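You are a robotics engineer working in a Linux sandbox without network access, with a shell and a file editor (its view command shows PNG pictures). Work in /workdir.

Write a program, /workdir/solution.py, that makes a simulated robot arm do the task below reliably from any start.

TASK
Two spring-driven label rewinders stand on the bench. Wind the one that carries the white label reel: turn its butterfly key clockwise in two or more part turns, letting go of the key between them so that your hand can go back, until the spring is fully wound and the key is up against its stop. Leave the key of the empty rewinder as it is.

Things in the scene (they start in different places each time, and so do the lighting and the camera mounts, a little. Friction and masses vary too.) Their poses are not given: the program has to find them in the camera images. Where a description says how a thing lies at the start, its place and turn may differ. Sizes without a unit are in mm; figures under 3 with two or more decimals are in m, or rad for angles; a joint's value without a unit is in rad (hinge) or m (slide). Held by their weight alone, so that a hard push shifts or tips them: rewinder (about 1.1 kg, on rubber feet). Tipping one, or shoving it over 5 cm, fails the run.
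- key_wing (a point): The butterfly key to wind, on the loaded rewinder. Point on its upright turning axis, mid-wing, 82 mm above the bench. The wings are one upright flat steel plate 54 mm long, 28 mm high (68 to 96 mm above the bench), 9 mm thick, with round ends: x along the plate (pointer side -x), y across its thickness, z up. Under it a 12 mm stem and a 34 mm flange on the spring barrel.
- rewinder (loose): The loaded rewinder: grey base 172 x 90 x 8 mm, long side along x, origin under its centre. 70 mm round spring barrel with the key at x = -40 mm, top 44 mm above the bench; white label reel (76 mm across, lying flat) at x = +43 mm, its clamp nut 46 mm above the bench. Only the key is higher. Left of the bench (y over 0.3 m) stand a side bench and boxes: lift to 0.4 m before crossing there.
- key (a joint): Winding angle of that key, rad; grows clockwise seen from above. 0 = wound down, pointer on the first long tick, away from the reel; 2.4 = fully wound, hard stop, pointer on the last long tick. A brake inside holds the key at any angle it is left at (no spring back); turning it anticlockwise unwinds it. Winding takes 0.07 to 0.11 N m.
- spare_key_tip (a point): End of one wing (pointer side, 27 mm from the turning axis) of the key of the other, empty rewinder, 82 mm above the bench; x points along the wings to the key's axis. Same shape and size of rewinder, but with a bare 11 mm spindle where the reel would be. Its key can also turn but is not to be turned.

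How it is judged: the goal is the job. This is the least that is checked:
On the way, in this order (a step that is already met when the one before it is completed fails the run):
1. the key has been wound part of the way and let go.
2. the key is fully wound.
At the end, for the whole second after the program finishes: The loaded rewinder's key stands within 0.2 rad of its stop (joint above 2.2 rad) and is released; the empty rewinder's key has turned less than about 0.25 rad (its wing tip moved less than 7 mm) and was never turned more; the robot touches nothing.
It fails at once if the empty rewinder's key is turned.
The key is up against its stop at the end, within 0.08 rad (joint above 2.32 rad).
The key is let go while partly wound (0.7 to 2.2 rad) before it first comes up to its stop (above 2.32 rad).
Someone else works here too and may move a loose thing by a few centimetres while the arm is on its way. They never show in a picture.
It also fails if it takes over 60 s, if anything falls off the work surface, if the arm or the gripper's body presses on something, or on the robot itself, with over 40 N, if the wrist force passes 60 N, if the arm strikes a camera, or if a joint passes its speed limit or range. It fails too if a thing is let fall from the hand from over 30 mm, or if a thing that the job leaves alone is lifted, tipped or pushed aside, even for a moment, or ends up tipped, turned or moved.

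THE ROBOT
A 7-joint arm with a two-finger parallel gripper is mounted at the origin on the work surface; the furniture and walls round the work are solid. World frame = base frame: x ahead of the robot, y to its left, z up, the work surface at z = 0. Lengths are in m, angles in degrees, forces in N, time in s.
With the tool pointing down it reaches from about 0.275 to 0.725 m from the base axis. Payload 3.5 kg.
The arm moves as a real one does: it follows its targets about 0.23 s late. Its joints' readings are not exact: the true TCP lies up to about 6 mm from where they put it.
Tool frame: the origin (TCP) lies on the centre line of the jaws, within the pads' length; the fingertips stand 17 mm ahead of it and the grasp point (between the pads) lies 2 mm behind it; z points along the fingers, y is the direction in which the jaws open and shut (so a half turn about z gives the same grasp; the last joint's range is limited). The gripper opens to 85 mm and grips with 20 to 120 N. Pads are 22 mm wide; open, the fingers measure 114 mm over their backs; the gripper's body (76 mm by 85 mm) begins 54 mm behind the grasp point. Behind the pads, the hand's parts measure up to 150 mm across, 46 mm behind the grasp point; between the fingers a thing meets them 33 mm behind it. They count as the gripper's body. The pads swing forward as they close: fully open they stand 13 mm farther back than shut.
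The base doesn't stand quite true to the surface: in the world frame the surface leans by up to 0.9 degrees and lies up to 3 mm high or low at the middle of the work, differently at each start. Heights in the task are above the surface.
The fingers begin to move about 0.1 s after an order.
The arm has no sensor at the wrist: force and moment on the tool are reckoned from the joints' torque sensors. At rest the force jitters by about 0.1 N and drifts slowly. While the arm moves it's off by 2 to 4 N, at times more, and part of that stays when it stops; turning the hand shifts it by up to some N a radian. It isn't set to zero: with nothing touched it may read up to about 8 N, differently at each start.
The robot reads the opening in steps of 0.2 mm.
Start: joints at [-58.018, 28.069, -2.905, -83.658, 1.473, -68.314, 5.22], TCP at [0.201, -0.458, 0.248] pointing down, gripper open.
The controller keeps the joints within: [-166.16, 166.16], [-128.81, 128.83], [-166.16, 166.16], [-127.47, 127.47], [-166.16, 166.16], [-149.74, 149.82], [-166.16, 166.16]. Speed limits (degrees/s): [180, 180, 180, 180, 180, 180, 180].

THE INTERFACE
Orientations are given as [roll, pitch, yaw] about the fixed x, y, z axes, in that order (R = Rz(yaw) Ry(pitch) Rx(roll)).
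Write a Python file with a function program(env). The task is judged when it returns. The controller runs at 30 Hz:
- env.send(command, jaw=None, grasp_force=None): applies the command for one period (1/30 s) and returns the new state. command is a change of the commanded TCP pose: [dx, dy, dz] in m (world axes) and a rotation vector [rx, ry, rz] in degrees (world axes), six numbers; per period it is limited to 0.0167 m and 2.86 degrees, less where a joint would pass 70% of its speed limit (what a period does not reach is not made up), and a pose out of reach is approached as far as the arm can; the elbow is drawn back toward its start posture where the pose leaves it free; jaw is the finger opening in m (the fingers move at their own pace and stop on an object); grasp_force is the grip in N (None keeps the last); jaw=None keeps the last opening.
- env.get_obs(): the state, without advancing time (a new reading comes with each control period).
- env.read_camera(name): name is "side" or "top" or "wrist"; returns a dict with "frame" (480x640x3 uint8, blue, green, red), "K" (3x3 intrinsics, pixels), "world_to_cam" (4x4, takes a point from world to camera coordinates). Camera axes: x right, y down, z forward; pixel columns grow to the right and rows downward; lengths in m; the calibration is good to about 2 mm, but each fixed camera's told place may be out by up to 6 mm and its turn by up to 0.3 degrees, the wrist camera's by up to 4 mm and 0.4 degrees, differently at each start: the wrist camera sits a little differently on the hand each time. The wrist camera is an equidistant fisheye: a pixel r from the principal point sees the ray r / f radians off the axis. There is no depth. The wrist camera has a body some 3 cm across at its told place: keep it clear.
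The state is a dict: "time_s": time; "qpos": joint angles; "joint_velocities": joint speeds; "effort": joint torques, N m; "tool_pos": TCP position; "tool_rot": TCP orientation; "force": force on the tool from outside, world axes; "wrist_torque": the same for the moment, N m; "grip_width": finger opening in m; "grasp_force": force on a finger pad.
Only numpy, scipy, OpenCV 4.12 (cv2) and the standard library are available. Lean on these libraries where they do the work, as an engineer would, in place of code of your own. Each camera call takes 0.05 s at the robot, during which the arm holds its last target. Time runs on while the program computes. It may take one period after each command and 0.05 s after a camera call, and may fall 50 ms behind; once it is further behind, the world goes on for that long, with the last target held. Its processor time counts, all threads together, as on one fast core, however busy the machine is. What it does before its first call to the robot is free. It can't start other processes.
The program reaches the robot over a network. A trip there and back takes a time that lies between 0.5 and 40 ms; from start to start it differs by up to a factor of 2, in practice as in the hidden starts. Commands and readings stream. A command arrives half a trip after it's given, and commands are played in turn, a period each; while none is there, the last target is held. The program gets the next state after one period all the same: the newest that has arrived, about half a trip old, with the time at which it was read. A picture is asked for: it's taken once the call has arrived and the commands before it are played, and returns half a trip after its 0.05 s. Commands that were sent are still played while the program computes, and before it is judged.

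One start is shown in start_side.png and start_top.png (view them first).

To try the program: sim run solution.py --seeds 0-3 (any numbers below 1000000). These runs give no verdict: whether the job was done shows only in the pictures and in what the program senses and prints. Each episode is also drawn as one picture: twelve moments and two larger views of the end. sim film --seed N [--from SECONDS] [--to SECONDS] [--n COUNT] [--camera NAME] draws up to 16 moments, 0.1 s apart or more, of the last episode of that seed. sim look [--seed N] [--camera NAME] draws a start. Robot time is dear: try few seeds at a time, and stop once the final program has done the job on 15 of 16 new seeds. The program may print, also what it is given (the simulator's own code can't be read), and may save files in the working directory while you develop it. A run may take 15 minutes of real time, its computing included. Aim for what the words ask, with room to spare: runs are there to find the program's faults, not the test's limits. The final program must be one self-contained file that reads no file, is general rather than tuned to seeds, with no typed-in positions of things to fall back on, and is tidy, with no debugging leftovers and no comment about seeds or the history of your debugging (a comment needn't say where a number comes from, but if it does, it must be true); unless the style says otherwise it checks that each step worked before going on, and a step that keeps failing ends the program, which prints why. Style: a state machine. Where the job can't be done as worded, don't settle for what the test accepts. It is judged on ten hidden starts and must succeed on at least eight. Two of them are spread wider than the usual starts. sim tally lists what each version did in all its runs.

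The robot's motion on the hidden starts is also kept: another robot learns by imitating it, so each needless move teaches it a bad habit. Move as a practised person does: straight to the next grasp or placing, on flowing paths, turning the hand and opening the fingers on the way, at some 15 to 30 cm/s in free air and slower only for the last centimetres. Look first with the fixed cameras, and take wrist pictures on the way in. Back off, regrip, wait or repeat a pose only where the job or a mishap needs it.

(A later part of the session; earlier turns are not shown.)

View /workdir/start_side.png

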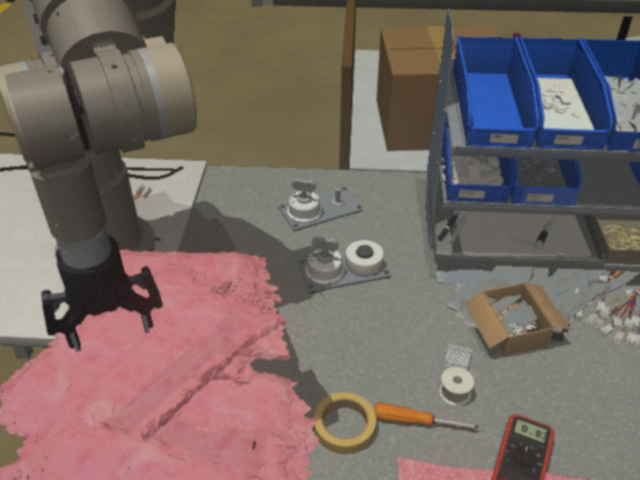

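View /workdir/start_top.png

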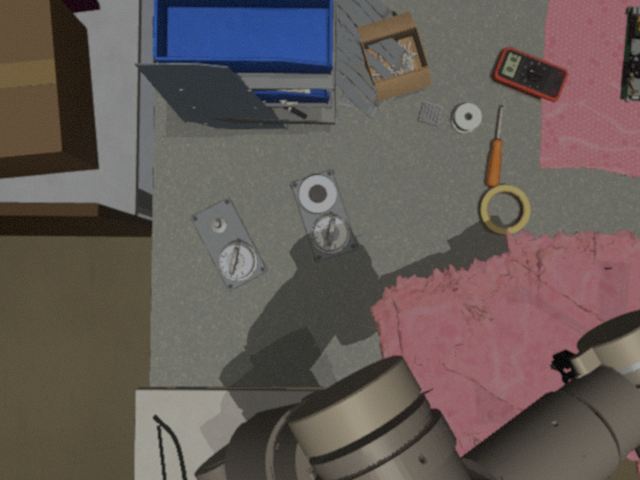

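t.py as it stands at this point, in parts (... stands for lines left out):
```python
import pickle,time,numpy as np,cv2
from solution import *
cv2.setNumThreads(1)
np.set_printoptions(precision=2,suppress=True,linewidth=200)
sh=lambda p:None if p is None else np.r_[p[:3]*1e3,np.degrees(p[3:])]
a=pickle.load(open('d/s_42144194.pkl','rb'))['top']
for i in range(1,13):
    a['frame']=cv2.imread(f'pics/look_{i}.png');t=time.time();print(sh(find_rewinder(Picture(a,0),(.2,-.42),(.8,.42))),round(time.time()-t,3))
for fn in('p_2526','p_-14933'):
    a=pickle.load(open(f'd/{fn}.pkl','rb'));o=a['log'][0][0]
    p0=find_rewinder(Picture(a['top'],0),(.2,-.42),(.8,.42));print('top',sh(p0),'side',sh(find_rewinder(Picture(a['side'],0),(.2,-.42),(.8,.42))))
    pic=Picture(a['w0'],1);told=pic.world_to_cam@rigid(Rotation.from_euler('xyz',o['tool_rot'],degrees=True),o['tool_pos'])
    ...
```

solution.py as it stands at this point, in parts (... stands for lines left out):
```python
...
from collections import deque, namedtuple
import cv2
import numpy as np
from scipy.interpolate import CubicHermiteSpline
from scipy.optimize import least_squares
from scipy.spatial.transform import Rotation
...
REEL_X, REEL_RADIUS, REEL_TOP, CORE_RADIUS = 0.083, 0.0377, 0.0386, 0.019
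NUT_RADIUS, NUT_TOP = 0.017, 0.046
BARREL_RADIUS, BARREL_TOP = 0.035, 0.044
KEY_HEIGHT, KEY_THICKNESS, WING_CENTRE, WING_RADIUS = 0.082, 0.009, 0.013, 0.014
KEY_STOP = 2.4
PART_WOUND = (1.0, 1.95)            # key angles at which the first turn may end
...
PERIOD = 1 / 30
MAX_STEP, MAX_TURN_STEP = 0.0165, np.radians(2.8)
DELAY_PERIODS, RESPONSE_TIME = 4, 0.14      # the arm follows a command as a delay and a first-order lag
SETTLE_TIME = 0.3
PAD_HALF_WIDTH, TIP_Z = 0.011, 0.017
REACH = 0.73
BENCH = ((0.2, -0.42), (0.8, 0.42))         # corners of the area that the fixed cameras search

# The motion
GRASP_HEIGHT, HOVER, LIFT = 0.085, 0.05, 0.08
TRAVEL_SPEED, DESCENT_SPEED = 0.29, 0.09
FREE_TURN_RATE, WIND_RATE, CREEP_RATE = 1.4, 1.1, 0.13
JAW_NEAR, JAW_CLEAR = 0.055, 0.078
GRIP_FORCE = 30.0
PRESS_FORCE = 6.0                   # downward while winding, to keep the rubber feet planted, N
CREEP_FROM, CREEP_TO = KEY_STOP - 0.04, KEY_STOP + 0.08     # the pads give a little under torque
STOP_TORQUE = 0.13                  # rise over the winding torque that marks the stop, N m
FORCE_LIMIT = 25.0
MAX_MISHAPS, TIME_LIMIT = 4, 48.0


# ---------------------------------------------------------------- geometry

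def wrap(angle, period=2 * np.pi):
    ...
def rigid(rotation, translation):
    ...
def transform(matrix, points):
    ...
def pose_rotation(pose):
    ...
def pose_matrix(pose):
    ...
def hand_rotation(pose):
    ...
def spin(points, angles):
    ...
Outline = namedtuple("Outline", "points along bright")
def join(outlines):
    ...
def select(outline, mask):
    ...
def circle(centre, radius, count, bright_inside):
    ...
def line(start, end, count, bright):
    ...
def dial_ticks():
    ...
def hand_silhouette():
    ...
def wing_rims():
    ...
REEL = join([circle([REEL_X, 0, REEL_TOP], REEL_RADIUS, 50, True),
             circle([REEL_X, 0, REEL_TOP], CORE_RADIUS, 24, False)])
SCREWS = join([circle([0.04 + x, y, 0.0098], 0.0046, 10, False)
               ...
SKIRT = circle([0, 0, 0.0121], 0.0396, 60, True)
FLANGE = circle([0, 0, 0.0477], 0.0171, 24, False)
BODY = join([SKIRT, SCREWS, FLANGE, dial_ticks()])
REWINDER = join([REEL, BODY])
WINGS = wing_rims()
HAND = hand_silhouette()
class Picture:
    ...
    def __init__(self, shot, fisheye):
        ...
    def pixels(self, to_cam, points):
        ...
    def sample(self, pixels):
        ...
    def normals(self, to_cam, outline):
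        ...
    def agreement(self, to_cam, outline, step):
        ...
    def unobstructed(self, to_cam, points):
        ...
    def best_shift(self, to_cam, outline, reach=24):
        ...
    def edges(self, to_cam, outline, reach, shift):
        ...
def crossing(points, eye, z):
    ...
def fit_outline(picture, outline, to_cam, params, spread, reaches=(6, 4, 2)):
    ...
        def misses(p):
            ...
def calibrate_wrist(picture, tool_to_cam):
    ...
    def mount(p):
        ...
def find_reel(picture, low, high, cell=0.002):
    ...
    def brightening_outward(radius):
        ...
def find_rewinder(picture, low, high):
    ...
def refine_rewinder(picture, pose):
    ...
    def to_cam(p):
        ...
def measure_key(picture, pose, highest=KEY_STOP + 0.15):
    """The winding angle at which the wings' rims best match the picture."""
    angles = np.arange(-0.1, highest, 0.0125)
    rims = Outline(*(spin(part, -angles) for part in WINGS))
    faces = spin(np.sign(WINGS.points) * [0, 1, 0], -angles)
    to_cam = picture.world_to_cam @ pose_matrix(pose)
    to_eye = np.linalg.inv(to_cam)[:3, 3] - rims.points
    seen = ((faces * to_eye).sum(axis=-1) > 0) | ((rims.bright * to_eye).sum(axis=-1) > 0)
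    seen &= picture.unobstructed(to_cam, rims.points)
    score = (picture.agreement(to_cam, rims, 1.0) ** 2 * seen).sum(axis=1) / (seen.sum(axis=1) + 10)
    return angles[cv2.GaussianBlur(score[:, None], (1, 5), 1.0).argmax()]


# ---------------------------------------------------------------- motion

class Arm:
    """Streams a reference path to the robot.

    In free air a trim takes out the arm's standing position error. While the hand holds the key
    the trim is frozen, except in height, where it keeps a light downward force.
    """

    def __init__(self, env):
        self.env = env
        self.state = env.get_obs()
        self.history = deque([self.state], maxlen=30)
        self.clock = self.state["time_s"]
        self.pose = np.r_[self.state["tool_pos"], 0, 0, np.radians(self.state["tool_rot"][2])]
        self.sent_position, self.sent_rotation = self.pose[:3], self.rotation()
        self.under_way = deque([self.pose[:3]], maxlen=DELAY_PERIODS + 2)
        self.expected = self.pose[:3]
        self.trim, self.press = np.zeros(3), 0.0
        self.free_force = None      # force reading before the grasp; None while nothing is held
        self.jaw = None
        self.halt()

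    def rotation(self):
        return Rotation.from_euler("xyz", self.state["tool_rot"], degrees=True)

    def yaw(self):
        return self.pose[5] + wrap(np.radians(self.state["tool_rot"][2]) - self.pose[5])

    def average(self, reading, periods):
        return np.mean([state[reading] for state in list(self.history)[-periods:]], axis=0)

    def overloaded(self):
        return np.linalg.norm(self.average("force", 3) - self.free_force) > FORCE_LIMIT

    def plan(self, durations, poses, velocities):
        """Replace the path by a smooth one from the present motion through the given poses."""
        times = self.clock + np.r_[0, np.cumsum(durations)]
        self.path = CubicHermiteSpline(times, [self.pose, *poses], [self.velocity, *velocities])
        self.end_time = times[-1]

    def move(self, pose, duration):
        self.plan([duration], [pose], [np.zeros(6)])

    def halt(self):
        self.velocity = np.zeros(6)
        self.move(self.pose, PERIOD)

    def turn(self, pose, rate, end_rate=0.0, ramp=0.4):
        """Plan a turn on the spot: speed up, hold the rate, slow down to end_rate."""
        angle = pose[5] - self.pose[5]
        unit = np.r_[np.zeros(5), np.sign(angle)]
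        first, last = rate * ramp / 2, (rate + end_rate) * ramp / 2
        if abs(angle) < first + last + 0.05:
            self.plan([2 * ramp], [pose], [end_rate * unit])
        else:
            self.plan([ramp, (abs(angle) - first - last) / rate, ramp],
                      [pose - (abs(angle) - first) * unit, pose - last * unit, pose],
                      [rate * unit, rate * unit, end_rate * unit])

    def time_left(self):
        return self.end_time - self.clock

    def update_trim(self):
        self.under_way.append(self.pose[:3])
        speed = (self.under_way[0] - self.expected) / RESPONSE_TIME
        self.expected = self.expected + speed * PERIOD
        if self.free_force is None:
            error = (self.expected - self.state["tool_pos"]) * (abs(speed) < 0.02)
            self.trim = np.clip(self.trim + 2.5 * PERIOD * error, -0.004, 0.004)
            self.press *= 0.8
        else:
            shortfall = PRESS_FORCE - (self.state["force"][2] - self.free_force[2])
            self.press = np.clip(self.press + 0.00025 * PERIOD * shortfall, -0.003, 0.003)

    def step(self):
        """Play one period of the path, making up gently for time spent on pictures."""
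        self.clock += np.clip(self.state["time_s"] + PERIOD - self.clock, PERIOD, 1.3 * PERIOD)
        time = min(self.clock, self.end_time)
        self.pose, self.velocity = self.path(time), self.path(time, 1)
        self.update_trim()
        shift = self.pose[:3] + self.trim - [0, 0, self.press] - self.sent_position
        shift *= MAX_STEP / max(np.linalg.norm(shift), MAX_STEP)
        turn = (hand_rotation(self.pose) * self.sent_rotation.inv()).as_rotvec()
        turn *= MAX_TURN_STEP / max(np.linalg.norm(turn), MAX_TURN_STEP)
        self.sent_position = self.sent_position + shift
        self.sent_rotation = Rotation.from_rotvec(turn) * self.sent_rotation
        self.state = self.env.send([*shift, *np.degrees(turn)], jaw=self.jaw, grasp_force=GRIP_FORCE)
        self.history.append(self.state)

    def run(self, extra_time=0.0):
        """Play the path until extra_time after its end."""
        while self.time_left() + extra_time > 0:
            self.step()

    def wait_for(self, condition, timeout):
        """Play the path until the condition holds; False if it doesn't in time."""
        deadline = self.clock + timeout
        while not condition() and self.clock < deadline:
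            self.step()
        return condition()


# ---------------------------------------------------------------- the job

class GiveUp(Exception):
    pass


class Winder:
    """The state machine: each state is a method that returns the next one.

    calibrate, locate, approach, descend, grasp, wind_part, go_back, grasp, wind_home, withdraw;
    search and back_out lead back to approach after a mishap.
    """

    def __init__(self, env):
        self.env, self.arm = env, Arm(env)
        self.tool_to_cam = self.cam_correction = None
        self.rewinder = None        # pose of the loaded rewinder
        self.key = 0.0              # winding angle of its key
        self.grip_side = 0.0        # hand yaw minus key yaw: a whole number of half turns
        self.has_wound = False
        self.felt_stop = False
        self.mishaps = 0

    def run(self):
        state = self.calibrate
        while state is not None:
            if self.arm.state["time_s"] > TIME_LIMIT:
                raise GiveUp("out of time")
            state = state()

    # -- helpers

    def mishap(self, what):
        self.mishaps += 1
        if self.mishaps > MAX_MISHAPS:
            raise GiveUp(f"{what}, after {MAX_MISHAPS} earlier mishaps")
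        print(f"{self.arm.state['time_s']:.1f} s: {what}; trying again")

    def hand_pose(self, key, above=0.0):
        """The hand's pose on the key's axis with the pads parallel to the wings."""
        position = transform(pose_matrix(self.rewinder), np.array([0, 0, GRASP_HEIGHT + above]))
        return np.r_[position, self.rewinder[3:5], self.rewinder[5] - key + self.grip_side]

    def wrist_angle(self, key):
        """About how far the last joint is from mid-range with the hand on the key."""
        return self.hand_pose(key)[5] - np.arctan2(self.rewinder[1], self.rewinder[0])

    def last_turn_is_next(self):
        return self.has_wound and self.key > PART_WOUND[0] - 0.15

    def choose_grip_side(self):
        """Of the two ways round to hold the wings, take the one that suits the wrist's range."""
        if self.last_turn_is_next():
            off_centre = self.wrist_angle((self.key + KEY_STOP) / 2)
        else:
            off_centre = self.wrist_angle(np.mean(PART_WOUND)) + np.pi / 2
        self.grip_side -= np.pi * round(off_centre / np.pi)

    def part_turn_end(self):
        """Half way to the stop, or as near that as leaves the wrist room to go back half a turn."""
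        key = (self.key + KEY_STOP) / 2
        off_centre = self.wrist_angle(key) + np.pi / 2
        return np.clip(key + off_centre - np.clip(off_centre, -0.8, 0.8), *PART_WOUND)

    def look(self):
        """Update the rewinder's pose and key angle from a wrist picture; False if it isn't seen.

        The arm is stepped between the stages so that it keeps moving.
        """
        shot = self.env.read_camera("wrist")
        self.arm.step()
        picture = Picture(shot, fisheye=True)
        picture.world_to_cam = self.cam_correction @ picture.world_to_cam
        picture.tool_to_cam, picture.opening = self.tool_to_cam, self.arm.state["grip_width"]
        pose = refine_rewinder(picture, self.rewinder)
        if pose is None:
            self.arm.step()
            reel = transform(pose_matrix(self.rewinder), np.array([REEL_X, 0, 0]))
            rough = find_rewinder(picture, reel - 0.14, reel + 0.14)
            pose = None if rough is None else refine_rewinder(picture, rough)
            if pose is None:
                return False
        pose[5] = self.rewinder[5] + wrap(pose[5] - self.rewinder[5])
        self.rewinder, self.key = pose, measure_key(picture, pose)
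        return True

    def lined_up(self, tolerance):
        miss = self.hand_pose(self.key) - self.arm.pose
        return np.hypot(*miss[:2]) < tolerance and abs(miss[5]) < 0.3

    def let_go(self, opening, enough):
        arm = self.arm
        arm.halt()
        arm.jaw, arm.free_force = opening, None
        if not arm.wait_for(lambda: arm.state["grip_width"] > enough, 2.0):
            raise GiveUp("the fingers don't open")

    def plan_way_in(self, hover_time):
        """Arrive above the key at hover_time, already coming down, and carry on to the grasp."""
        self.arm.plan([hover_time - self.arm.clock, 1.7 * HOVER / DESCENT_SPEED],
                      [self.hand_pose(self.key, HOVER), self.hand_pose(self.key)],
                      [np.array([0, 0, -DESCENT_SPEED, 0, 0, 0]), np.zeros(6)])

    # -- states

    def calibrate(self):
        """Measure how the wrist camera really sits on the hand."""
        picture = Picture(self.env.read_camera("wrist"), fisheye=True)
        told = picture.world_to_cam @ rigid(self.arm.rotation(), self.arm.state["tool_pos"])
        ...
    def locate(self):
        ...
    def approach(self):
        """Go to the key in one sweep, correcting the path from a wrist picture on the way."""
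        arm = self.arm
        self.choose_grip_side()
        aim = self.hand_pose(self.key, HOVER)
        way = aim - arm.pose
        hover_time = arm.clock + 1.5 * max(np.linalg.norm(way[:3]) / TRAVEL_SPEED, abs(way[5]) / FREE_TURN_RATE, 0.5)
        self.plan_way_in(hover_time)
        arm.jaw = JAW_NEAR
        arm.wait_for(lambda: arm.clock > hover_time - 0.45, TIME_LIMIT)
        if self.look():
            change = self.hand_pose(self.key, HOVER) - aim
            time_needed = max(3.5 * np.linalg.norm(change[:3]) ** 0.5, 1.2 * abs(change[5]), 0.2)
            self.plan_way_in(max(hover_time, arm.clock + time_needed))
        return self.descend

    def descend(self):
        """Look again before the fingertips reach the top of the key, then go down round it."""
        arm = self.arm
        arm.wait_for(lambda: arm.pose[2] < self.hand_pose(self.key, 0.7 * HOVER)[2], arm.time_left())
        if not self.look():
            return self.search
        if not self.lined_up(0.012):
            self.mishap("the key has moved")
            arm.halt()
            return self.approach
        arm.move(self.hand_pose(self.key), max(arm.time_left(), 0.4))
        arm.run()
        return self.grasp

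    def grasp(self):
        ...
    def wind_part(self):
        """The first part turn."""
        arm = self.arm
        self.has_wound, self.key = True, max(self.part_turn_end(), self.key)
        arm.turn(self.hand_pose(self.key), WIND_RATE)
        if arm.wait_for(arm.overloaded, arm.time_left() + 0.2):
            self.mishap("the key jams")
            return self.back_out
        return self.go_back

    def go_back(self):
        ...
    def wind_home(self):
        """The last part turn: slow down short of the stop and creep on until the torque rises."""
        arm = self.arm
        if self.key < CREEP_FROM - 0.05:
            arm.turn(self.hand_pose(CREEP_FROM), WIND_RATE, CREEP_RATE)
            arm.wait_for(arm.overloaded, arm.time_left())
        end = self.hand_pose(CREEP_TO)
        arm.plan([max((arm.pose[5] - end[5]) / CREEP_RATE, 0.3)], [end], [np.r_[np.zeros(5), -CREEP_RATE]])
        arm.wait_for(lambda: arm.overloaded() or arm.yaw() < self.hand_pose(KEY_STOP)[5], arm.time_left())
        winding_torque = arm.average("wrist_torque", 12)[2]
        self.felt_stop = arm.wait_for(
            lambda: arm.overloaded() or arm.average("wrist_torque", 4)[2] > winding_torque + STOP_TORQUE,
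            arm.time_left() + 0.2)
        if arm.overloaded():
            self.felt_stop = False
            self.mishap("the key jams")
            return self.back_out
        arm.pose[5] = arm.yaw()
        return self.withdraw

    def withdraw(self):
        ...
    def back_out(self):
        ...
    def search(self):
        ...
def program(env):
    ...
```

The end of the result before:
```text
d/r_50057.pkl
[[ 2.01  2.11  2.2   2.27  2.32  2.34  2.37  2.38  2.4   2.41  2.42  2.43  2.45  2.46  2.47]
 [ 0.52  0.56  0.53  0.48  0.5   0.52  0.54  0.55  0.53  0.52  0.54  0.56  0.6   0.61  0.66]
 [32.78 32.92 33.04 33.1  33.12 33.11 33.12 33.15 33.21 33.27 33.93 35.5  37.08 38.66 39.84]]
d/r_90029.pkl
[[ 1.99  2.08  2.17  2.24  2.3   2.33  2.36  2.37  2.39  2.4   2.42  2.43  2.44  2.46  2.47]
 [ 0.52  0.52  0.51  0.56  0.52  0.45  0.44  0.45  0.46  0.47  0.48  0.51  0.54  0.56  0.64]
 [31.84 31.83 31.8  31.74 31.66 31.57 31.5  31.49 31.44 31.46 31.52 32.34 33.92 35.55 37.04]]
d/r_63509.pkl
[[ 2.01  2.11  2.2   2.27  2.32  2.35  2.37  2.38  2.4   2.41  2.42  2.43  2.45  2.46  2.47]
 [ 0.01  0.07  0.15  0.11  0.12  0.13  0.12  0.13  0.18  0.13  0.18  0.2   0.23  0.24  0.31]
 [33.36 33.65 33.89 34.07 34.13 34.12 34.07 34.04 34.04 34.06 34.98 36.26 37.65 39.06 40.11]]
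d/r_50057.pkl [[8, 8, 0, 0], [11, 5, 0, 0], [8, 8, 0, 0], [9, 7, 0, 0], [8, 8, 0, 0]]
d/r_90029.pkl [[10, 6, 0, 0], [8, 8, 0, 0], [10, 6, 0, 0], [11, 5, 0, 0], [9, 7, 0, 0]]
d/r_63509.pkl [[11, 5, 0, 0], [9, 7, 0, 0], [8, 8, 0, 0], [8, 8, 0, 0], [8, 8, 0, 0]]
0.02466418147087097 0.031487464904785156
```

```bash
cd /workdir; python3 - <<'E'
s=open('solution.py').read()
s=s.replace('''STOP_TORQUE = 0.13                  # rise over the winding torque that marks the stop, N m
''','''STOP_TORQUE, STOP_PAD_FORCE = 0.15, 2.0     # either rise over free winding marks the stop, N m and N
''')
a=s.index("        winding_torque = ");b=s.index('''            self.mishap("the key jams")''',a)
s=s[:a]+'''        torque, pad_force = arm.average("wrist_torque", 12)[2], arm.average("grasp_force", 12)

        def at_stop():
            return (arm.average("wrist_torque", 4)[2] > torque + STOP_TORQUE
                    or arm.average("grasp_force", 2) > pad_force + STOP_PAD_FORCE)

        self.felt_stop = arm.wait_for(lambda: arm.overloaded() or at_stop(), arm.time_left() + 0.2)
        if arm.overloaded():
'''+s[b:]
s=s.replace("creep on until the torque rises","creep on until it is felt")
open('solution.py','w').write(s)
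E
cat solution.py tail.py > dbg.py; sim run dbg.py --seeds 9-13 | grep -v drawn | cut -c1-200
```

```text
seed 9: ran (15.17 s)
  peaks (forces smoothed over 0.04 s; joint_speed as a share of its limit): {'wrist_N': 13.31, 'joint_speed': 0.41}; upsets: ['rewinder was moved 22 mm at 2.5 s']
  printed:
     0.00- 0.18           [ 565.6 -114.    85. ] [ 0.  0. 32.] key 0.175 tcp [ 200.1 -455.   246.1]
     2.38- 2.50 approach True [ 563.4 -119.3   85.5] [ 0.2  0.3 31.5] key 0.200 tcp [ 519.2 -160.5  180.3]
     3.03- 3.19 descend  True [ 544.  -129.7   85.8] [-0.5  0.8 31.4] key 0.187 tcp [ 563.6 -123.1  126.3]
    3.2 s: the key has moved; trying again
     3.42- 3.54 approach True [ 543.6 -129.9   86.1] [-0.4  0.8 31.3] key 0.187 tcp [ 561.1 -122.1  117.3]
     4.04- 4.16 descend  True [ 544.  -129.9   86.1] [-0.5  0.8 31.4] key 0.262 tcp [ 545.  -128.9  131.5]
     4.83- 4.94 grasp    True [ 543.8 -130.    86.2] [-0.4  0.7 31.3] key 0.212 tcp [ 542.9 -129.6   86.7]
    10.11-10.22 grasp    True [ 542.9 -129.5   86.6] [-0.8 -0.1 31.3] key 1.537 tcp [ 543.6 -130.3   86.3]
    13.72-13.84 withdraw True [ 543.8 -130.    86.5] [-0.6  0.2 31.3] key 2.412 tcp [ 544.3 -130.   163.7]
    Wound: the key is seen at 2.41 rad; its stop was felt.
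    d/r_41814.pkl [(0.0, 'locate'), (0.2, 'approach'), (2.5, 'descend'), (3.2, 'approach'), (3.5, 'descend'), (4.8, 'grasp'), (5.4, 'wind_part'), (7.2, 'go_back'), (10.1, 'grasp'), (10.7, 'wind_home')
seed 10: ran (15.04 s)
  peaks (forces smoothed over 0.04 s; joint_speed as a share of its limit): {'wrist_N': 9.27, 'joint_speed': 0.41}
  printed:
     0.00- 0.18           [559.1  96.9  85. ] [ 0.  0. -2.] key 0.137 tcp [ 200.2 -455.   246.1]
     3.22- 3.33 approach True [562.9  92.9  89. ] [ 0.8  0.4 -2.8] key 0.062 tcp [533.6  54.1 176.4]
     3.83- 3.94 descend  True [562.5  93.2  88.4] [ 0.6  0.4 -2.8] key 0.050 tcp [562.7  89.8 132.1]
     4.61- 4.72 grasp    True [562.5  92.9  88.7] [ 0.6  0.5 -2.9] key 0.050 tcp [560.9  92.9  88.7]
     9.72- 9.83 grasp    True [561.9  93.3  88.9] [ 0.3  0.2 -3.1] key 1.200 tcp [562.5  92.7  88.8]
    13.60-13.72 withdraw True [562.3  93.1  88.4] [ 0.6  0.2 -2.9] key 2.412 tcp [562.9  93.  165.9]
    Wound: the key is seen at 2.41 rad; its stop was felt.
    d/r_4123.pkl [(0.0, 'locate'), (0.2, 'approach'), (3.3, 'descend'), (4.6, 'grasp'), (5.2, 'wind_part'), (6.9, 'go_back'), (9.7, 'grasp'), (10.3, 'wind_home'), (12.6, 'withdraw')]
seed 11: ran (15.05 s)
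  peaks (forces smoothed over 0.04 s; joint_speed as a share of its limit): {'wrist_N': 9.73, 'joint_speed': 0.41}
  printed:
     0.00- 0.20           [517.2 126.4  85. ] [  0.   0. -34.] key 0.312 tcp [ 200.2 -455.   246.1]
     3.23- 3.36 approach True [530.9 125.6  84.7] [  1.8  -1.2 -34.1] key 0.250 tcp [493.1  79.2 178.2]
     3.86- 3.98 descend  True [530.8 126.3  83.3] [  0.2  -0.6 -34.5] key 0.312 tcp [529.1 121.4 129.4]
     4.65- 4.78 grasp    True [530.5 126.1  84. ] [  0.2  -0.6 -34.6] key 0.300 tcp [529.9 126.5  83.6]
     9.68- 9.81 grasp    True [530.1 126.5  84.5] [ -0.3  -0.6 -34.4] key 1.337 tcp [531.  126.1  84.1]
    13.57-13.71 withdraw True [530.4 126.5  85.1] [  0.   -0.6 -34.6] key 2.412 tcp [531.9 126.3 161.1]
    Wound: the key is seen at 2.41 rad; its stop was felt.
    d/r_48992.pkl [(0.0, 'locate'), (0.2, 'approach'), (3.4, 'descend'), (4.7, 'grasp'), (5.2, 'wind_part'), (6.8, 'go_back'), (9.7, 'grasp'), (10.3, 'wind_home'), (12.6, 'withdraw')]
seed 12: ran (13.88 s)
  peaks (forces smoothed over 0.04 s; joint_speed as a share of its limit): {'wrist_N': 10.31, 'joint_speed': 0.4}
  printed:
     0.00- 0.20           [469.1 -62.9  85. ] [0. 0. 2.] key 0.462 tcp [ 201.8 -457.6  248. ]
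     2.30- 2.42 approach True [471.  -68.3  89.2] [-0.1 -0.9  1.2] key 0.450 tcp [ 431.5 -116.7  181.5]
     2.92- 3.05 descend  True [470.7 -67.9  88.9] [-0.  -0.7  1.2] key 0.425 tcp [469.4 -70.  134.5]
     3.68- 3.81 grasp    True [470.4 -68.   88.8] [-0.1 -0.8  1.1] key 0.425 tcp [469.  -67.8  90.1]
     8.64- 8.78 grasp    True [469.9 -67.3  89.1] [-0.8 -1.   0.9] key 1.387 tcp [470.2 -68.1  88.9]
    12.41-12.54 withdraw True [470.6 -67.7  89. ] [-0.4 -0.7  1. ] key 2.425 tcp [470.7 -68.3 166.3]
    Wound: the key is seen at 2.42 rad; its stop was felt.
    d/r_34152.pkl [(0.0, 'locate'), (0.2, 'approach'), (2.4, 'descend'), (3.7, 'grasp'), (4.3, 'wind_part'), (5.8, 'go_back'), (8.6, 'grasp'), (9.2, 'wind_home'), (11.4, 'withdraw')]
seed 13: ran (13.8 s)
  peaks (forces smoothed over 0.04 s; joint_speed as a share of its limit): {'wrist_N': 10.75, 'joint_speed': 0.4}; upsets: ['rewinder was moved 32 mm at 1.7 s']
  printed:
     0.00- 0.18           [ 457.1 -115.1   85. ] [ 0.  0. -2.] key 0.475 tcp [ 201.7 -457.6  248. ]
     2.05- 2.19 approach True [ 438.4 -147.1   87.6] [ 0.5  0.2 -2.1] key 0.500 tcp [ 419.8 -163.   179.3]
     2.99- 3.11 descend  True [ 438.  -146.6   87.1] [ 0.4  0.2 -2.2] key 0.475 tcp [ 438.4 -147.8  131.4]
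     3.77- 3.88 grasp    True [ 437.7 -146.7   87.1] [ 0.4  0.2 -2.2] key 0.475 tcp [ 437.9 -146.1   88.6]
     8.68- 8.80 grasp    True [ 437.3 -146.    87.4] [-0.1  0.1 -2.5] key 1.412 tcp [ 437.6 -146.8   87.2]
    12.37-12.47 withdraw True [ 437.9 -146.4   87.1] [ 0.   0.2 -2.3] key 2.425 tcp [ 438.4 -147.   163.4]
    Wound: the key is seen at 2.42 rad; its stop was felt.
    d/r_71750.pkl [(0.0, 'locate'), (0.2, 'approach'), (2.2, 'descend'), (3.8, 'grasp'), (4.3, 'wind_part'), (5.8, 'go_back'), (8.7, 'grasp'), (9.3, 'wind_home'), (11.4, 'withdraw')]
5 run
```

```bash
cd /workdir; python3 - <<'E'
s=open('solution.py').read()
a=s.index("    def plan_way_in");b=s.index("    # -- states")
s=s[:a]+'''    def plan_way_in(self, duration):
        """Arrive just above the key after the duration, still sinking, and carry on to the grasp."""
        arm, grasp = self.arm, self.hand_pose(self.key)
        height = arm.pose[2] - grasp[2]
        hover = np.clip(height - 0.02 * duration, LOWEST_HOVER, HOVER)
        sink = np.clip(1.5 * (height - hover) / duration, 0, DESCENT_SPEED)
        self.hover_time = arm.clock + duration
        arm.plan([duration, DESCENT_TIME], [self.hand_pose(self.key, hover), grasp],
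                 [np.array([0, 0, -sink, 0, 0, 0]), np.zeros(6)])

    def correct_way_in(self, old_aim):
        """Replan for a key seen away from old_aim, allowing more time for a larger change."""
        change = self.hand_pose(self.key) - old_aim
        self.plan_way_in(max(self.hover_time - self.arm.clock, 0.15,
                             min(20 * np.linalg.norm(change[:3]), 1.0), 1.2 * abs(change[5])))

'''+s[b:]
a=s.index("        aim = self.hand_pose(self.key, HOVER)");b=s.index("        arm.move(self.hand_pose(self.key), max(arm.time_left(), 0.4))")
s=s[:a]+'''        way = self.hand_pose(self.key, HOVER) - arm.pose
        self.plan_way_in(1.5 * max(np.linalg.norm(way[:3]) / TRAVEL_SPEED, abs(way[5]) / FREE_TURN_RATE, 0.4))
        arm.jaw = JAW_NEAR
        arm.run(extra_time=-DESCENT_TIME - 0.3)
        aim = self.hand_pose(self.key)
        if self.look():
            self.correct_way_in(aim)
        return self.descend

    def descend(self):
        """Look again before the fingertips reach the top of the key, then go down round it."""
        arm = self.arm
        arm.run(extra_time=-DESCENT_TIME + 0.05)
        aim = self.hand_pose(self.key)
        if not self.look():
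            return self.search
        if not self.lined_up(0.012):
            self.mishap("the key has moved")
            arm.halt()
            self.correct_way_in(aim)
            return self.descend
'''+s[b:]
s=s.replace("GRASP_HEIGHT, HOVER, LIFT = 0.085, 0.05, 0.08\nTRAVEL_SPEED, DESCENT_SPEED = 0.29, 0.09","GRASP_HEIGHT = 0.085\nLOWEST_HOVER, HOVER, LIFT = 0.037, 0.048, 0.08      # heights of the hand over the grasp\nTRAVEL_SPEED, DESCENT_SPEED, DESCENT_TIME = 0.29, 0.09, 0.85")
s=s.replace("        self.has_wound = False\n","        self.hover_time = 0.0       # when the planned path arrives above the key\n        self.has_wound = False\n")
s=s.replace('''        self.rewinder, self.key = pose, measure_key(picture, pose)
        return True''','''        key = measure_key(picture, pose)
        if not self.has_wound and abs(key - self.key) < 0.1:
            key = (key + self.key) / 2
        self.rewinder, self.key = pose, key
        return True''')
open('solution.py','w').write(s)
E
mkdir -p tp; for s in $(seq 100 159); do f=$(sim look --seed $s --camera top | awk '{print $2}'); mv $f tp/$s.png; done
cat > t11.py <<'E'
import pickle,numpy as np,cv2
from solution import *
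a=pickle.load(open('d/s_42144194.pkl','rb'))['top'];R=[];ims=[]
for s in range(100,160):
    a['frame']=cv2.imread(f'tp/{s}.png');pic=Picture(a,0);p=find_rewinder(pic,*BENCH)
    if p is None:print(s,'none');ims.append(cv2.resize(a['frame'],(190,190)));continue
    k=measure_key(pic,p,1.);R.append([s,*p[:2]*1e3,np.degrees(p[5]),k]);T=pic.world_to_cam@pose_matrix(p)
    u=pic.pixels(T,np.array([[.083,0,.04],[0,0,.082],[.04*np.cos(k),-.04*np.sin(k),.09],[-.04*np.cos(k),.04*np.sin(k),.09]]));c=u[:2].mean(0)
    im=cv2.resize(cv2.getRectSubPix(a['frame'],(95,95),tuple(map(float,c))),None,fx=2,fy=2)
    for q in (u-c+47.5)*2:cv2.circle(im,q.astype(int),2,(0,0,255),-1)
    cv2.putText(im,str(s),(2,12),0,.45,(0,255,255));ims.append(im)
R=np.array(R);np.set_printoptions(precision=2,suppress=True)
for j in range(1,5):o=R[:,j].argsort();print(R[o[[0,1,-2,-1]]])
cv2.imwrite('m.png',np.vstack([np.hstack(ims[i:i+10]) for i in range(0,60,10)]))
E
python3 t11.py
```

View /workdir/m.png

```text
[[ 108.    423.04  142.91   22.      0.42]
 [ 150.    427.2    79.79   -4.      0.11]
 [ 144.    592.26 -159.59  -10.      0.05]
 [ 130.    605.47  -96.08   14.     -0.06]]
[[ 125.    493.45 -291.32   -6.      0.46]
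 [ 106.    459.45 -267.32   -6.      0.06]
 [ 112.    439.19  224.41  -34.      0.35]
 [ 116.    456.22  253.12   16.      0.25]]
[[112.   439.19 224.41 -34.     0.35]
 [139.   467.4   80.38 -26.     0.36]
 [126.   460.34 136.29  46.     0.16]
 [142.   507.59 -10.81  56.     0.22]]
[[ 121.    513.     68.      0.     -0.1 ]
 [ 120.    431.04  140.91   22.     -0.06]
 [ 133.    557.81 -173.55    8.      0.55]
 [ 136.    509.2   121.79   -4.      0.56]]
```

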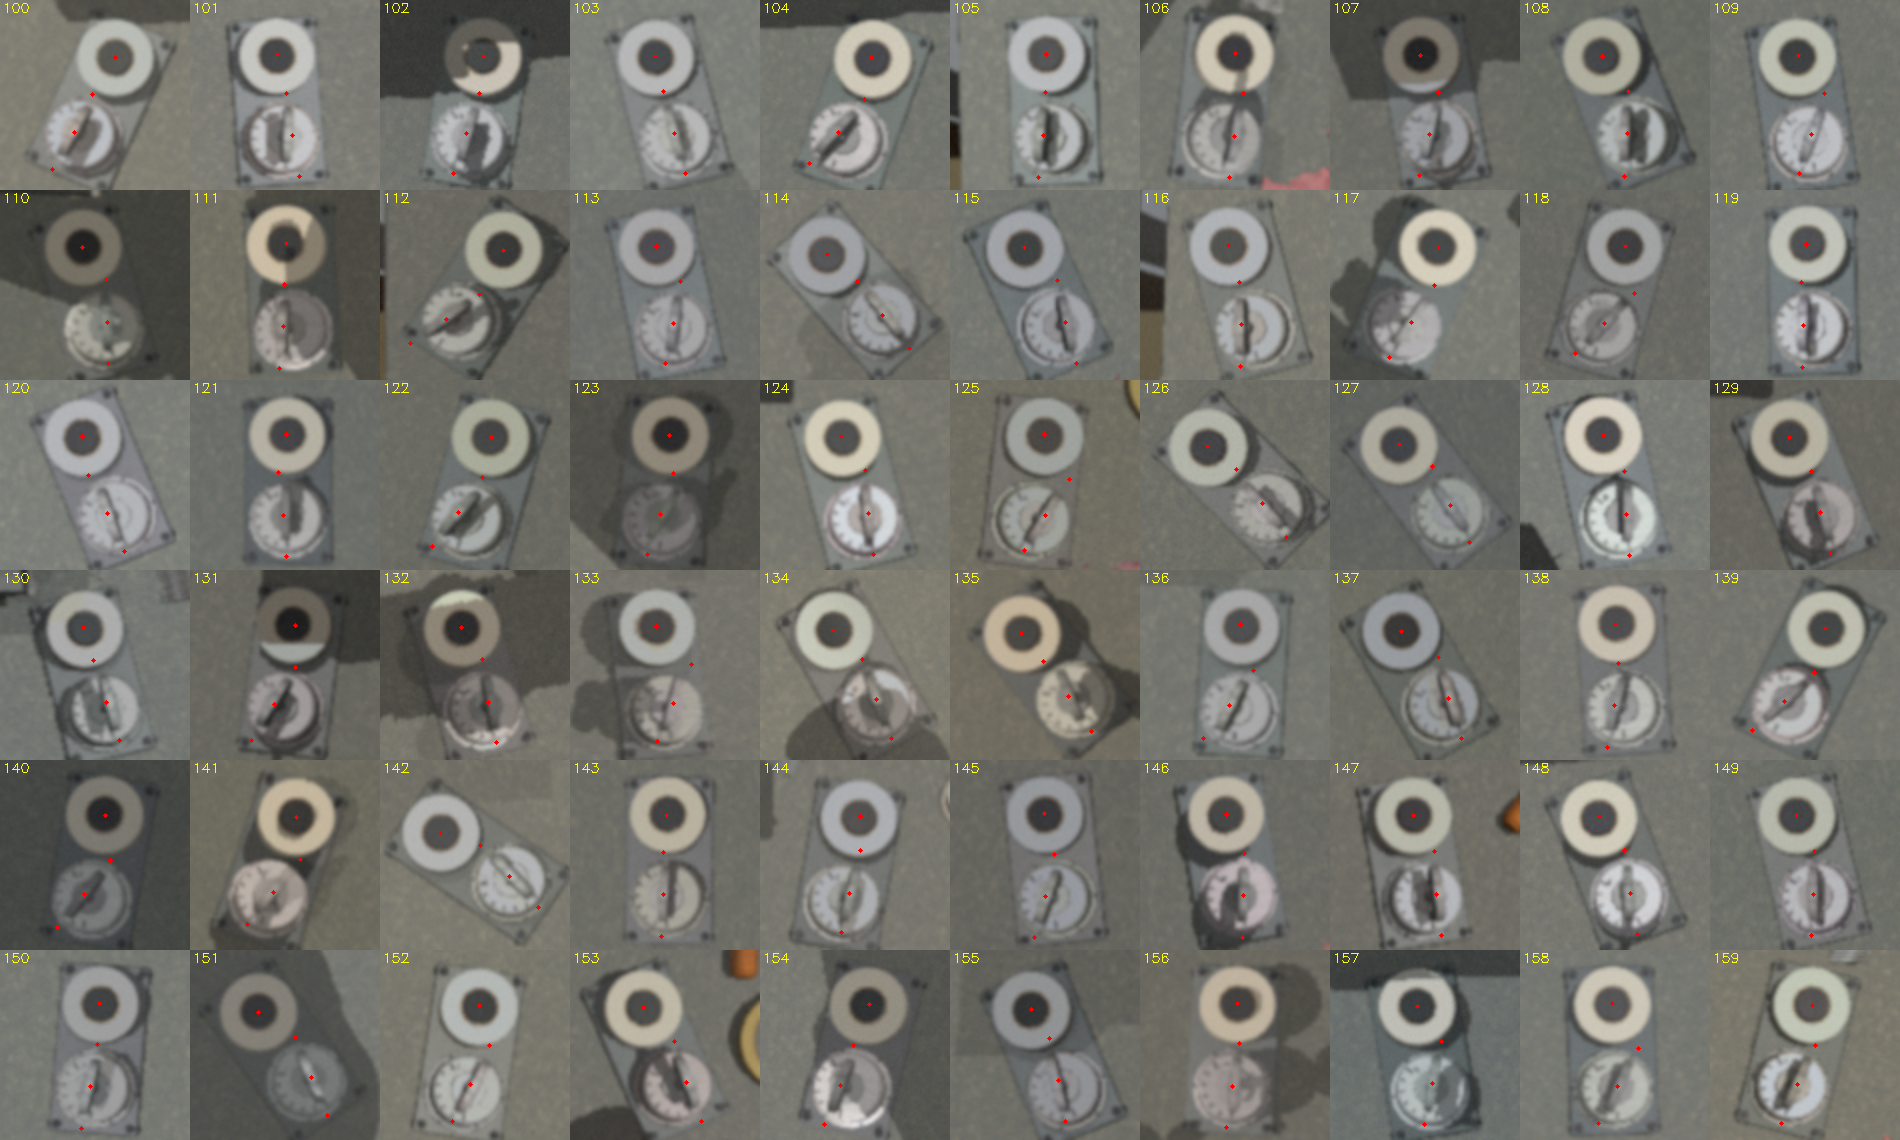

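```bash
cd /workdir; cat solution.py tail.py > dbg.py; sim run dbg.py --seeds 116,125,142,123,130,9 | grep -v drawn | cut -c1-170
```

```text
seed 116: ran (15.1 s)
  peaks (forces smoothed over 0.04 s; joint_speed as a share of its limit): {'wrist_N': 11.14, 'joint_speed': 0.41}
  printed:
     0.00- 0.17           [447.1 218.4  85. ] [ 0.  0. 18.] key 0.300 tcp [ 201.8 -457.6  248. ]
     3.64- 3.76 approach True [452.7 214.7  90.4] [ 1.1 -0.  16.6] key 0.287 tcp [436.8 191.8 151.6]
     4.03- 4.14 descend  True [452.4 214.6  90.2] [ 0.5 -0.2 16.4] key 0.269 tcp [449.  212.1 139.5]
     4.81- 4.92 grasp    True [452.2 214.   90.2] [ 0.5 -0.  16.4] key 0.253 tcp [450.9 214.   92.2]
     9.82- 9.93 grasp    True [451.4 214.4  90.7] [-0.1 -0.8 16.6] key 1.300 tcp [452.2 213.8  90.2]
    13.67-13.78 withdraw True [452.2 214.2  91.4] [ 0.2 -0.4 16.4] key 2.425 tcp [452.6 214.3 166.7]
    Wound: the key is seen at 2.42 rad; its stop was felt.
    d/r_55134.pkl [(0.0, 'locate'), (0.2, 'approach'), (3.8, 'descend'), (4.8, 'grasp'), (5.4, 'wind_part'), (7.0, 'go_back'), (9.8, 'grasp'), (10.4, 'wind_home'), (12.7,
seed 125: stopped at 1.62 s: the force at the wrist passed 60 N (1.62 s)
  peaks (forces smoothed over 0.04 s; joint_speed as a share of its limit): {'wrist_N': 64.47, 'joint_speed': 0.22}; upsets: ['rewinder was moved 32 mm at 1.5 s']
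  printed:
     0.00- 0.20           [ 467.5 -293.3   85. ] [ 0.  0. -6.] key 0.412 tcp [ 200.3 -454.9  246.1]
    d/r_58649.pkl [(0.0, 'locate'), (0.2, 'approach')]
seed 142: ran (14.07 s)
  peaks (forces smoothed over 0.04 s; joint_speed as a share of its limit): {'wrist_N': 12.85, 'joint_speed': 0.4}
  printed:
     0.00- 0.19           [507.6 -38.8  85. ] [ 0.  0. 56.] key 0.225 tcp [ 201.3 -456.9  244.2]
     2.66- 2.78 approach True [511.9 -50.7  86.1] [ 0.7  0.2 55.9] key 0.237 tcp [486.9 -66.8 158.4]
     3.05- 3.17 descend  True [511.7 -50.3  86.1] [ 0.3  0.2 55.8] key 0.225 tcp [508.9 -50.6 138.6]
     3.81- 3.94 grasp    True [511.6 -50.3  86.1] [ 0.2  0.2 55.9] key 0.219 tcp [510.  -50.1  88.6]
     9.38- 9.50 grasp    True [511.1 -50.1  86.4] [ 0.1 -0.4 55.7] key 1.825 tcp [511.5 -50.4  86.8]
    12.60-12.72 withdraw True [512.  -50.6  86.1] [ 0.3 -0.1 55.9] key 2.400 tcp [512.4 -50.5 162.7]
    Wound: the key is seen at 2.40 rad; its stop was felt.
    d/r_77325.pkl [(0.0, 'locate'), (0.2, 'approach'), (2.8, 'descend'), (3.8, 'grasp'), (4.4, 'wind_part'), (6.5, 'go_back'), (9.4, 'grasp'), (10.0, 'wind_home'), (11.6,
seed 123: ran (14.04 s)
  peaks (forces smoothed over 0.04 s; joint_speed as a share of its limit): {'wrist_N': 10.49, 'joint_speed': 0.41}; upsets: ['rewinder was moved 18 mm at 1.9 s']
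  printed:
     0.00- 0.18           [507.2 -48.2  85. ] [ 0.  0. -4.] key 0.425 tcp [ 201.7 -457.6  248. ]
     2.62- 2.73 approach True [524.2 -65.5  89.4] [ 0.4  0.3 -4.7] key 0.431 tcp [485.5 -76.1 159.5]
     3.23- 3.34 descend  True [523.9 -65.5  89.3] [ 0.5  0.2 -4.8] key 0.428 tcp [521.9 -64.5 137.5]
     4.01- 4.12 grasp    True [523.6 -65.6  89.2] [ 0.5  0.1 -4.8] key 0.433 tcp [523.  -64.9  92.3]
     8.93- 9.03 grasp    True [523.3 -65.2  89.6] [-0.   0.1 -5. ] key 1.387 tcp [523.6 -65.7  89.3]
    12.60-12.72 withdraw True [523.8 -65.6  89.2] [ 0.3  0.1 -4.8] key 2.412 tcp [524.7 -66.  165.8]
    Wound: the key is seen at 2.41 rad; its stop was felt.
    d/r_64514.pkl [(0.0, 'locate'), (0.2, 'approach'), (2.7, 'descend'), (4.0, 'grasp'), (4.6, 'wind_part'), (6.1, 'go_back'), (8.9, 'grasp'), (9.5, 'wind_home'), (11.6, 
seed 130: ran (14.63 s)
  peaks (forces smoothed over 0.04 s; joint_speed as a share of its limit): {'wrist_N': 9.43, 'joint_speed': 0.41}; upsets: ['rewinder was moved 34 mm at 2.0 s']
  printed:
     0.00- 0.19           [ 576.8 -131.3   85. ] [ 0.  0. 12.] key -0.000 tcp [ 201.4 -456.9  244.2]
     2.56- 2.72 approach True [ 606.2 -122.1   89.3] [ 0.7 -0.1 12.2] key -0.006 tcp [ 554.1 -151.1  156.2]
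     3.32- 3.44 descend  True [ 606.1 -121.7   89.5] [ 0.5  0.2 12.1] key -0.016 tcp [ 603.3 -123.7  134. ]
     4.11- 4.23 grasp    True [ 605.9 -121.6   89.6] [ 0.4  0.1 12.1] key 0.005 tcp [ 605.3 -121.6   93.4]
     9.27- 9.40 grasp    True [ 605.1 -121.3   89.5] [-0.  -0.5 12. ] key 1.187 tcp [ 605.4 -121.8   90.2]
    13.17-13.29 withdraw True [ 606.1 -121.6   89.5] [ 0.2 -0.  12.1] key 2.400 tcp [ 606.3 -122.3  166.4]
    Wound: the key is seen at 2.40 rad; its stop was felt.
    d/r_97749.pkl [(0.0, 'locate'), (0.2, 'approach'), (2.7, 'descend'), (4.1, 'grasp'), (4.7, 'wind_part'), (6.4, 'go_back'), (9.3, 'grasp'), (9.9, 'wind_home'), (12.2, 
seed 9: ran (14.34 s)
  peaks (forces smoothed over 0.04 s; joint_speed as a share of its limit): {'wrist_N': 11.02, 'joint_speed': 0.41}; upsets: ['rewinder was moved 22 mm at 2.5 s']
  printed:
     0.00- 0.18           [ 565.6 -114.    85. ] [ 0.  0. 32.] key 0.175 tcp [ 200.1 -455.   246.1]
     2.55- 2.70 approach True [ 544.2 -129.6   85.7] [-0.2  0.4 31.5] key 0.200 tcp [ 543.2 -137.9  157.3]
     3.23- 3.36 descend  True [ 543.7 -129.8   86.4] [-0.6  0.7 31.3] key 0.206 tcp [ 547.  -131.1  135.3]
     4.03- 4.14 grasp    True [ 543.7 -129.8   86.1] [-0.5  0.7 31.3] key 0.203 tcp [ 543.2 -129.4   89.3]
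     9.31- 9.43 grasp    True [ 543.  -129.5   86.7] [-0.8 -0.  31.3] key 1.537 tcp [ 543.5 -130.1   86.2]
    12.89-13.01 withdraw True [ 544.  -130.    86.8] [-0.6  0.4 31.3] key 2.400 tcp [ 544.6 -130.2  162.8]
    Wound: the key is seen at 2.40 rad; its stop was felt.
    d/r_41814.pkl [(0.0, 'locate'), (0.2, 'approach'), (2.7, 'descend'), (4.0, 'grasp'), (4.6, 'wind_part'), (6.4, 'go_back'), (9.3, 'grasp'), (9.9, 'wind_home'), (11.9, 
6 run
```

```bash
cd /workdir; sim film --seed 125 --from 0.9 --to 1.62 --n 6 --camera side; python3 - <<'E'
import pickle,numpy as np,cv2
np.set_printoptions(precision=3,suppress=True,linewidth=200)
L=pickle.load(open('d/r_58649.pkl','rb'))
for o,p,t in L['obs'][-16:]:print(round(o['time_s'],2),o['tool_pos'],p[:3],o['force'],o['wrist_torque'])
cv2.imwrite('m.png',np.hstack([L['cams'][0][1]['frame'],L['cams'][1][1]['frame']]))
E
ls -t pics | head -3
```

View /workdir/m.png

```text
picture: /workdir/pics/part_0_125.png
1.07 [ 0.278 -0.411  0.229] [ 0.336 -0.373  0.208] [-4.849  3.066 -0.014] [0.185 0.296 0.082]
1.1 [ 0.285 -0.407  0.227] [ 0.343 -0.368  0.206] [-5.028  1.648  1.578] [0.134 0.3   0.093]
1.13 [ 0.293 -0.403  0.225] [ 0.351 -0.364  0.203] [-5.377  3.28   1.069] [0.222 0.329 0.081]
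1.17 [ 0.3   -0.398  0.222] [ 0.359 -0.359  0.2  ] [-5.52   2.95   1.468] [0.217 0.327 0.072]
1.2 [ 0.307 -0.394  0.22 ] [ 0.367 -0.354  0.198] [-5.083  1.663 -0.155] [0.111 0.314 0.067]
1.23 [ 0.315 -0.389  0.218] [ 0.374 -0.35   0.195] [-3.588  2.414 -0.004] [0.163 0.217 0.056]
1.27 [ 0.323 -0.385  0.215] [ 0.381 -0.345  0.192] [-5.055  2.288  0.911] [0.179 0.305 0.079]
1.3 [ 0.33  -0.38   0.213] [ 0.389 -0.341  0.189] [-5.141  3.203 -0.105] [0.205 0.318 0.076]
1.33 [ 0.338 -0.376  0.21 ] [ 0.396 -0.337  0.186] [-3.555  3.678  0.528] [0.22  0.217 0.047]
1.37 [ 0.345 -0.371  0.208] [ 0.403 -0.333  0.183] [-4.701  3.808  2.144] [0.273 0.278 0.071]
1.4 [ 0.353 -0.366  0.205] [ 0.409 -0.329  0.18 ] [-5.91   2.279  0.973] [0.156 0.338 0.093]
1.43 [ 0.36  -0.361  0.202] [ 0.416 -0.325  0.177] [-5.201  1.926  0.614] [0.146 0.318 0.082]
1.47 [ 0.367 -0.356  0.199] [ 0.422 -0.321  0.174] [-5.076  3.793  0.607] [0.264 0.305 0.061]
1.5 [ 0.374 -0.352  0.196] [ 0.428 -0.317  0.171] [-5.567  2.713  0.641] [0.18 0.34 0.08]
1.53 [ 0.381 -0.347  0.193] [ 0.433 -0.314  0.168] [-4.76   1.725  1.852] [0.142 0.284 0.067]
1.57 [ 0.383 -0.345  0.192] [ 0.439 -0.311  0.165] [-44.613 -12.534  49.279] [-4.114 10.019 -0.455]
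part_0_125.png
film_21_142.png
film_21_130.png
```

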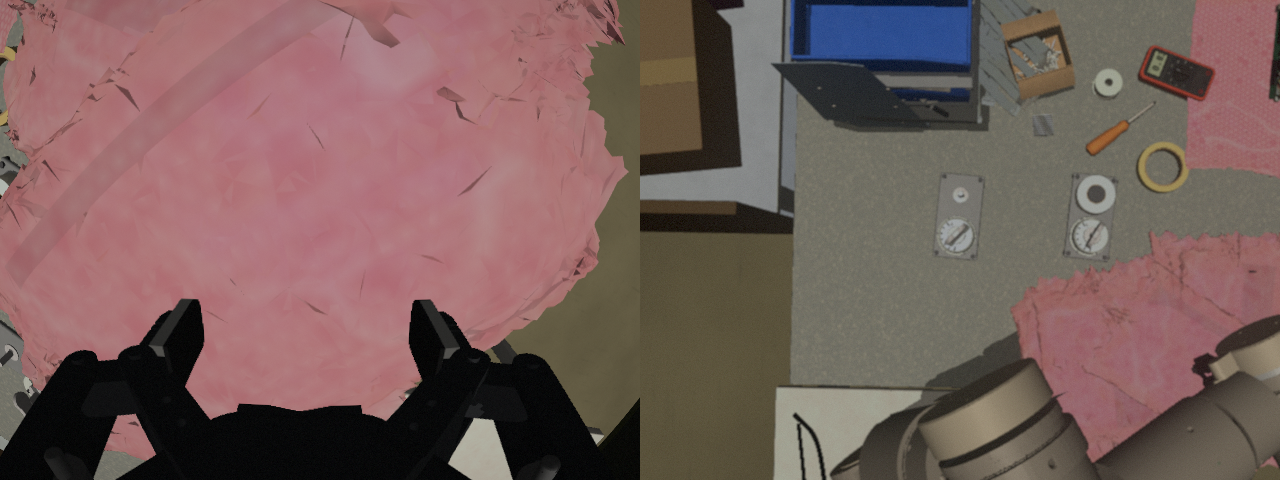

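View /workdir/pics/part_0_125.png

```bash
cd /workdir; cat > hp.py <<'E'
import pickle,glob,numpy as np,cv2
from solution import *
def pink(f):
    f=cv2.GaussianBlur(f,(0,0),1).astype(float);return ((f[...,2]>1.3*f[...,1])&(f[...,0]>.85*f[...,1])&(f[...,2]>35)).astype('f4')
def dark(f):return (cv2.dilate((f.max(2)<45).astype('u1'),np.ones((9,9)))).astype('f4')
xs=np.arange(.1,.6,.01);ys=np.arange(-.65,-.05,.01);zs=np.arange(0,.26,.005)
G=np.stack(np.meshgrid(xs,ys,zs,indexing='ij'),-1);out=np.zeros(G.shape[:3]);n=0
def carve(c,fish,hand):
    pic=Picture(c,fish);u=pic.pixels(pic.world_to_cam,G).reshape(len(xs),-1,2).astype('f4');m=1-pink(c['frame'])
    if fish:m[290:]*=1-dark(c['frame'])[290:]
    else:m*=hand
    return cv2.remap(m.astype('f4'),u,None,cv2.INTER_NEAREST).reshape(G.shape[:3])
ms=np.ones((480,640));ms[:360,:175]=0;mt=np.ones((480,640));mt[300:,545:]=0;mt[350:,:]=0
for f in glob.glob('d/r_*.pkl')+glob.glob('d/p_*.pkl'):
    L=pickle.load(open(f,'rb'))
    C=[(c,n=='wrist',mt) for n,c,o in L['cams']] if 'cams' in L else [(L['side'],0,ms),(L['top'],0,mt)]+[(c,1,0) for c,o in L['rec']]
    for c in C:out+=carve(*c)
H=np.where((out<2).any(2),zs[::-1][(out<2)[:,:,::-1].argmax(2)],0)
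print('x\\y ',' '.join('%3d'%round(y*100) for y in ys[::-2]))
for i in range(len(xs)-1,0,-2):print('%.2f'%xs[i],' '.join('%3d'%round(h*1e3) for h in H[i,::-2]))
E
python3 hp.py
```

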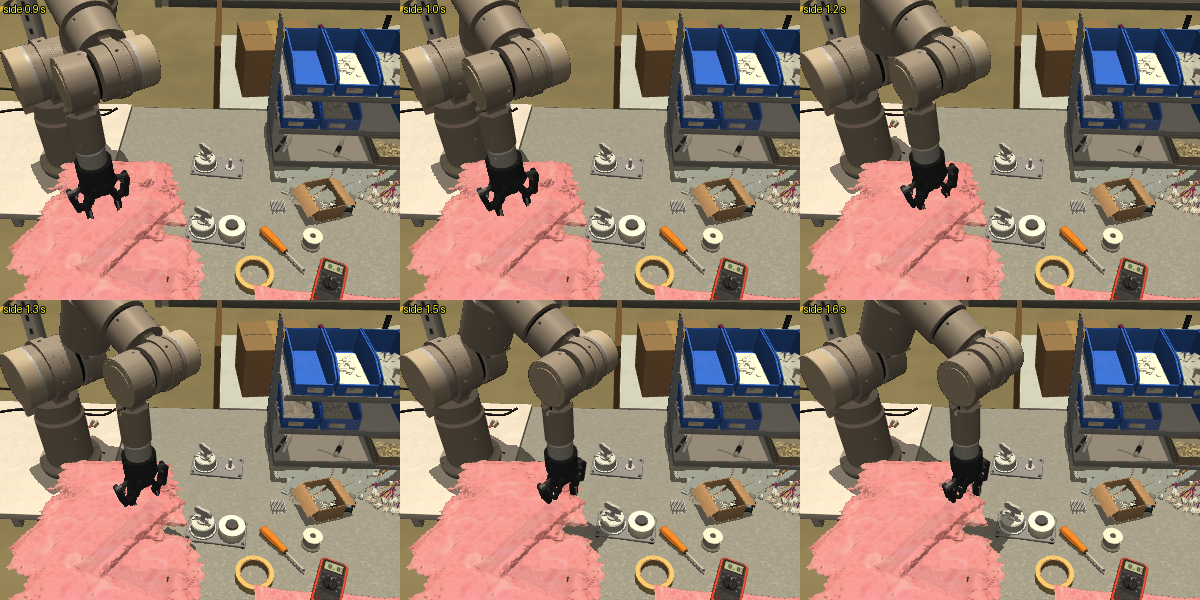

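```text
x\y   -6  -8 -10 -12 -14 -16 -18 -20 -22 -24 -26 -28 -30 -32 -34 -36 -38 -40 -42 -44 -46 -48 -50 -52 -54 -56 -58 -60 -62 -64
0.59   0   0   0   0   0   0   0   0   0   0   0   0   0   0   0   0   0   0   0   0   0   0   0   0   0 170 205 245 255 255
0.57   0   0   0   0   0   0   0   0   0   0   0   0   0   0   0   0   0   0   0   0   0   0   0   0   0   0   0   0 210 250
0.55   0   0   0   0   0   0   0   0   0   0   0   0   0   0   0   0   0   0   0   0   0   0   0   0   0   0   0   0   0 250
0.53   0   0   0   0   0   0   0   0   0   0   0   0   0   0   0   0   0   0   0   0   0   0   0   0   0   0   0   0   0 245
0.51   0   0   0   0   0   0   0   0   0   0   0   0   0   0   0   0   0   0   0   0   0   0   0   0   0   0   0   0   0 245
0.49   0   0   0   0   0   0   0   0   0   0   0   0   0   0   0   0   0   0   0   0   0   0   0   0   0   0   0   0 235 245
0.47   0   0   0   0   0   0   0   0   0   0   0   0   0   0   0   0   0   0   0  55   0   0   0   0 120   0   0 255 255 255
0.45   0   0   0   0   0   0   0   0   0   0   0   0   0   0   0   0   0  90 115 140 245 215 245 255 255 255 230 255 255 255
0.43   0   0   0   0   0   0   0   0   0   0   0   0   0   0   0   0 230 255 255 255 255 225 255 255 255 255 245 255 255 255
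0.41   0   0   0   0   0   0   0   0   0   0   0   0   0 210 255 255 255 255 255 255 255 230 255 255 255 255 255 255 255 255
0.39   0   0   0   0   0   0   0   0   0   0 230 250 255 255 255 255 255 255 255 255 255 255 255 255 255 255 255 255 255 255
0.37   0   0   0   0   0   0 115 175 195 175 185 255 255 255 255 255 255 255 255 255 255 255 255 255 255 255 255 255 255 255
0.35   0   0   0   0   0 140 155 180 200 220 235 200 210 220 255 255 255 255 255 255 255 255 250 250 255 255 255 255 255 255
0.33   0   0   0   0 120 145 165 185 205 220 240 255 255 225 235 245 245 255 255 255 255 250 255 255 255 255 255 255 255 255
0.31   0   0   0   0 115 145 165 180 200 220 240 255 255 255 255 255 255 255 255 255 255 255 255 255 255 255 255 255 255 255
0.29   0   0   0   0   0 145 160 170 190 215 235 255 255 255 255 255 255 255 255 255 255 255 255 255 255 255 255 255 255 255
0.27   0   0   0   0   0 145 155 165 180 190 205 255 230 250 255 255 255 255 255 255 255 255 255 255 255 255 255 255 255 255
0.25   0   0   0   0   0 140 160 180 200 220 240 255 255 255 250 255 255 255 255 255 255 255 255 255 255 255 255 255 255 255
0.23   0   0   0   0   0 140 160 180 250 255 255 255 255 255 255 255 255 255 255 255 255 255 255 255 255 255 255 255 255 255
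0.21   0   0   0 255 255 255 255 255 255 255 255 255 255 255 255 255 255 255 255 255 255 255 255 255 255 255 255 255 255 255
0.19 255 255 255 255 255 255 255 255 255 255 255 255 255 255 255 255 255 255 255 255 255 255 255 255 255 255 255 255 255 255
0.17 255 255 255 255 255 255 255 255 255 255 255 255 255 255 255 255 255 255 255 255 255 255 255 255 255 255 255 255 255 255
0.15 255 255 255 255 255 255 255 255 255 255 255 255 255 255 255 255 255 255 255 255 255 230 255 255 255 255 255 255 255 255
0.13 255 255 255 255 255 255 255 255 255 255 255 255 255 255 255 255 255 255 255 255 255 255 255 255 255 255 250 225 215 235
0.11 255 255 255 255 255 255 255 255 255 255 255 255 255 255 255 255 255 255 255 255 255 255 250 255 255 250 235 175 200 255
```

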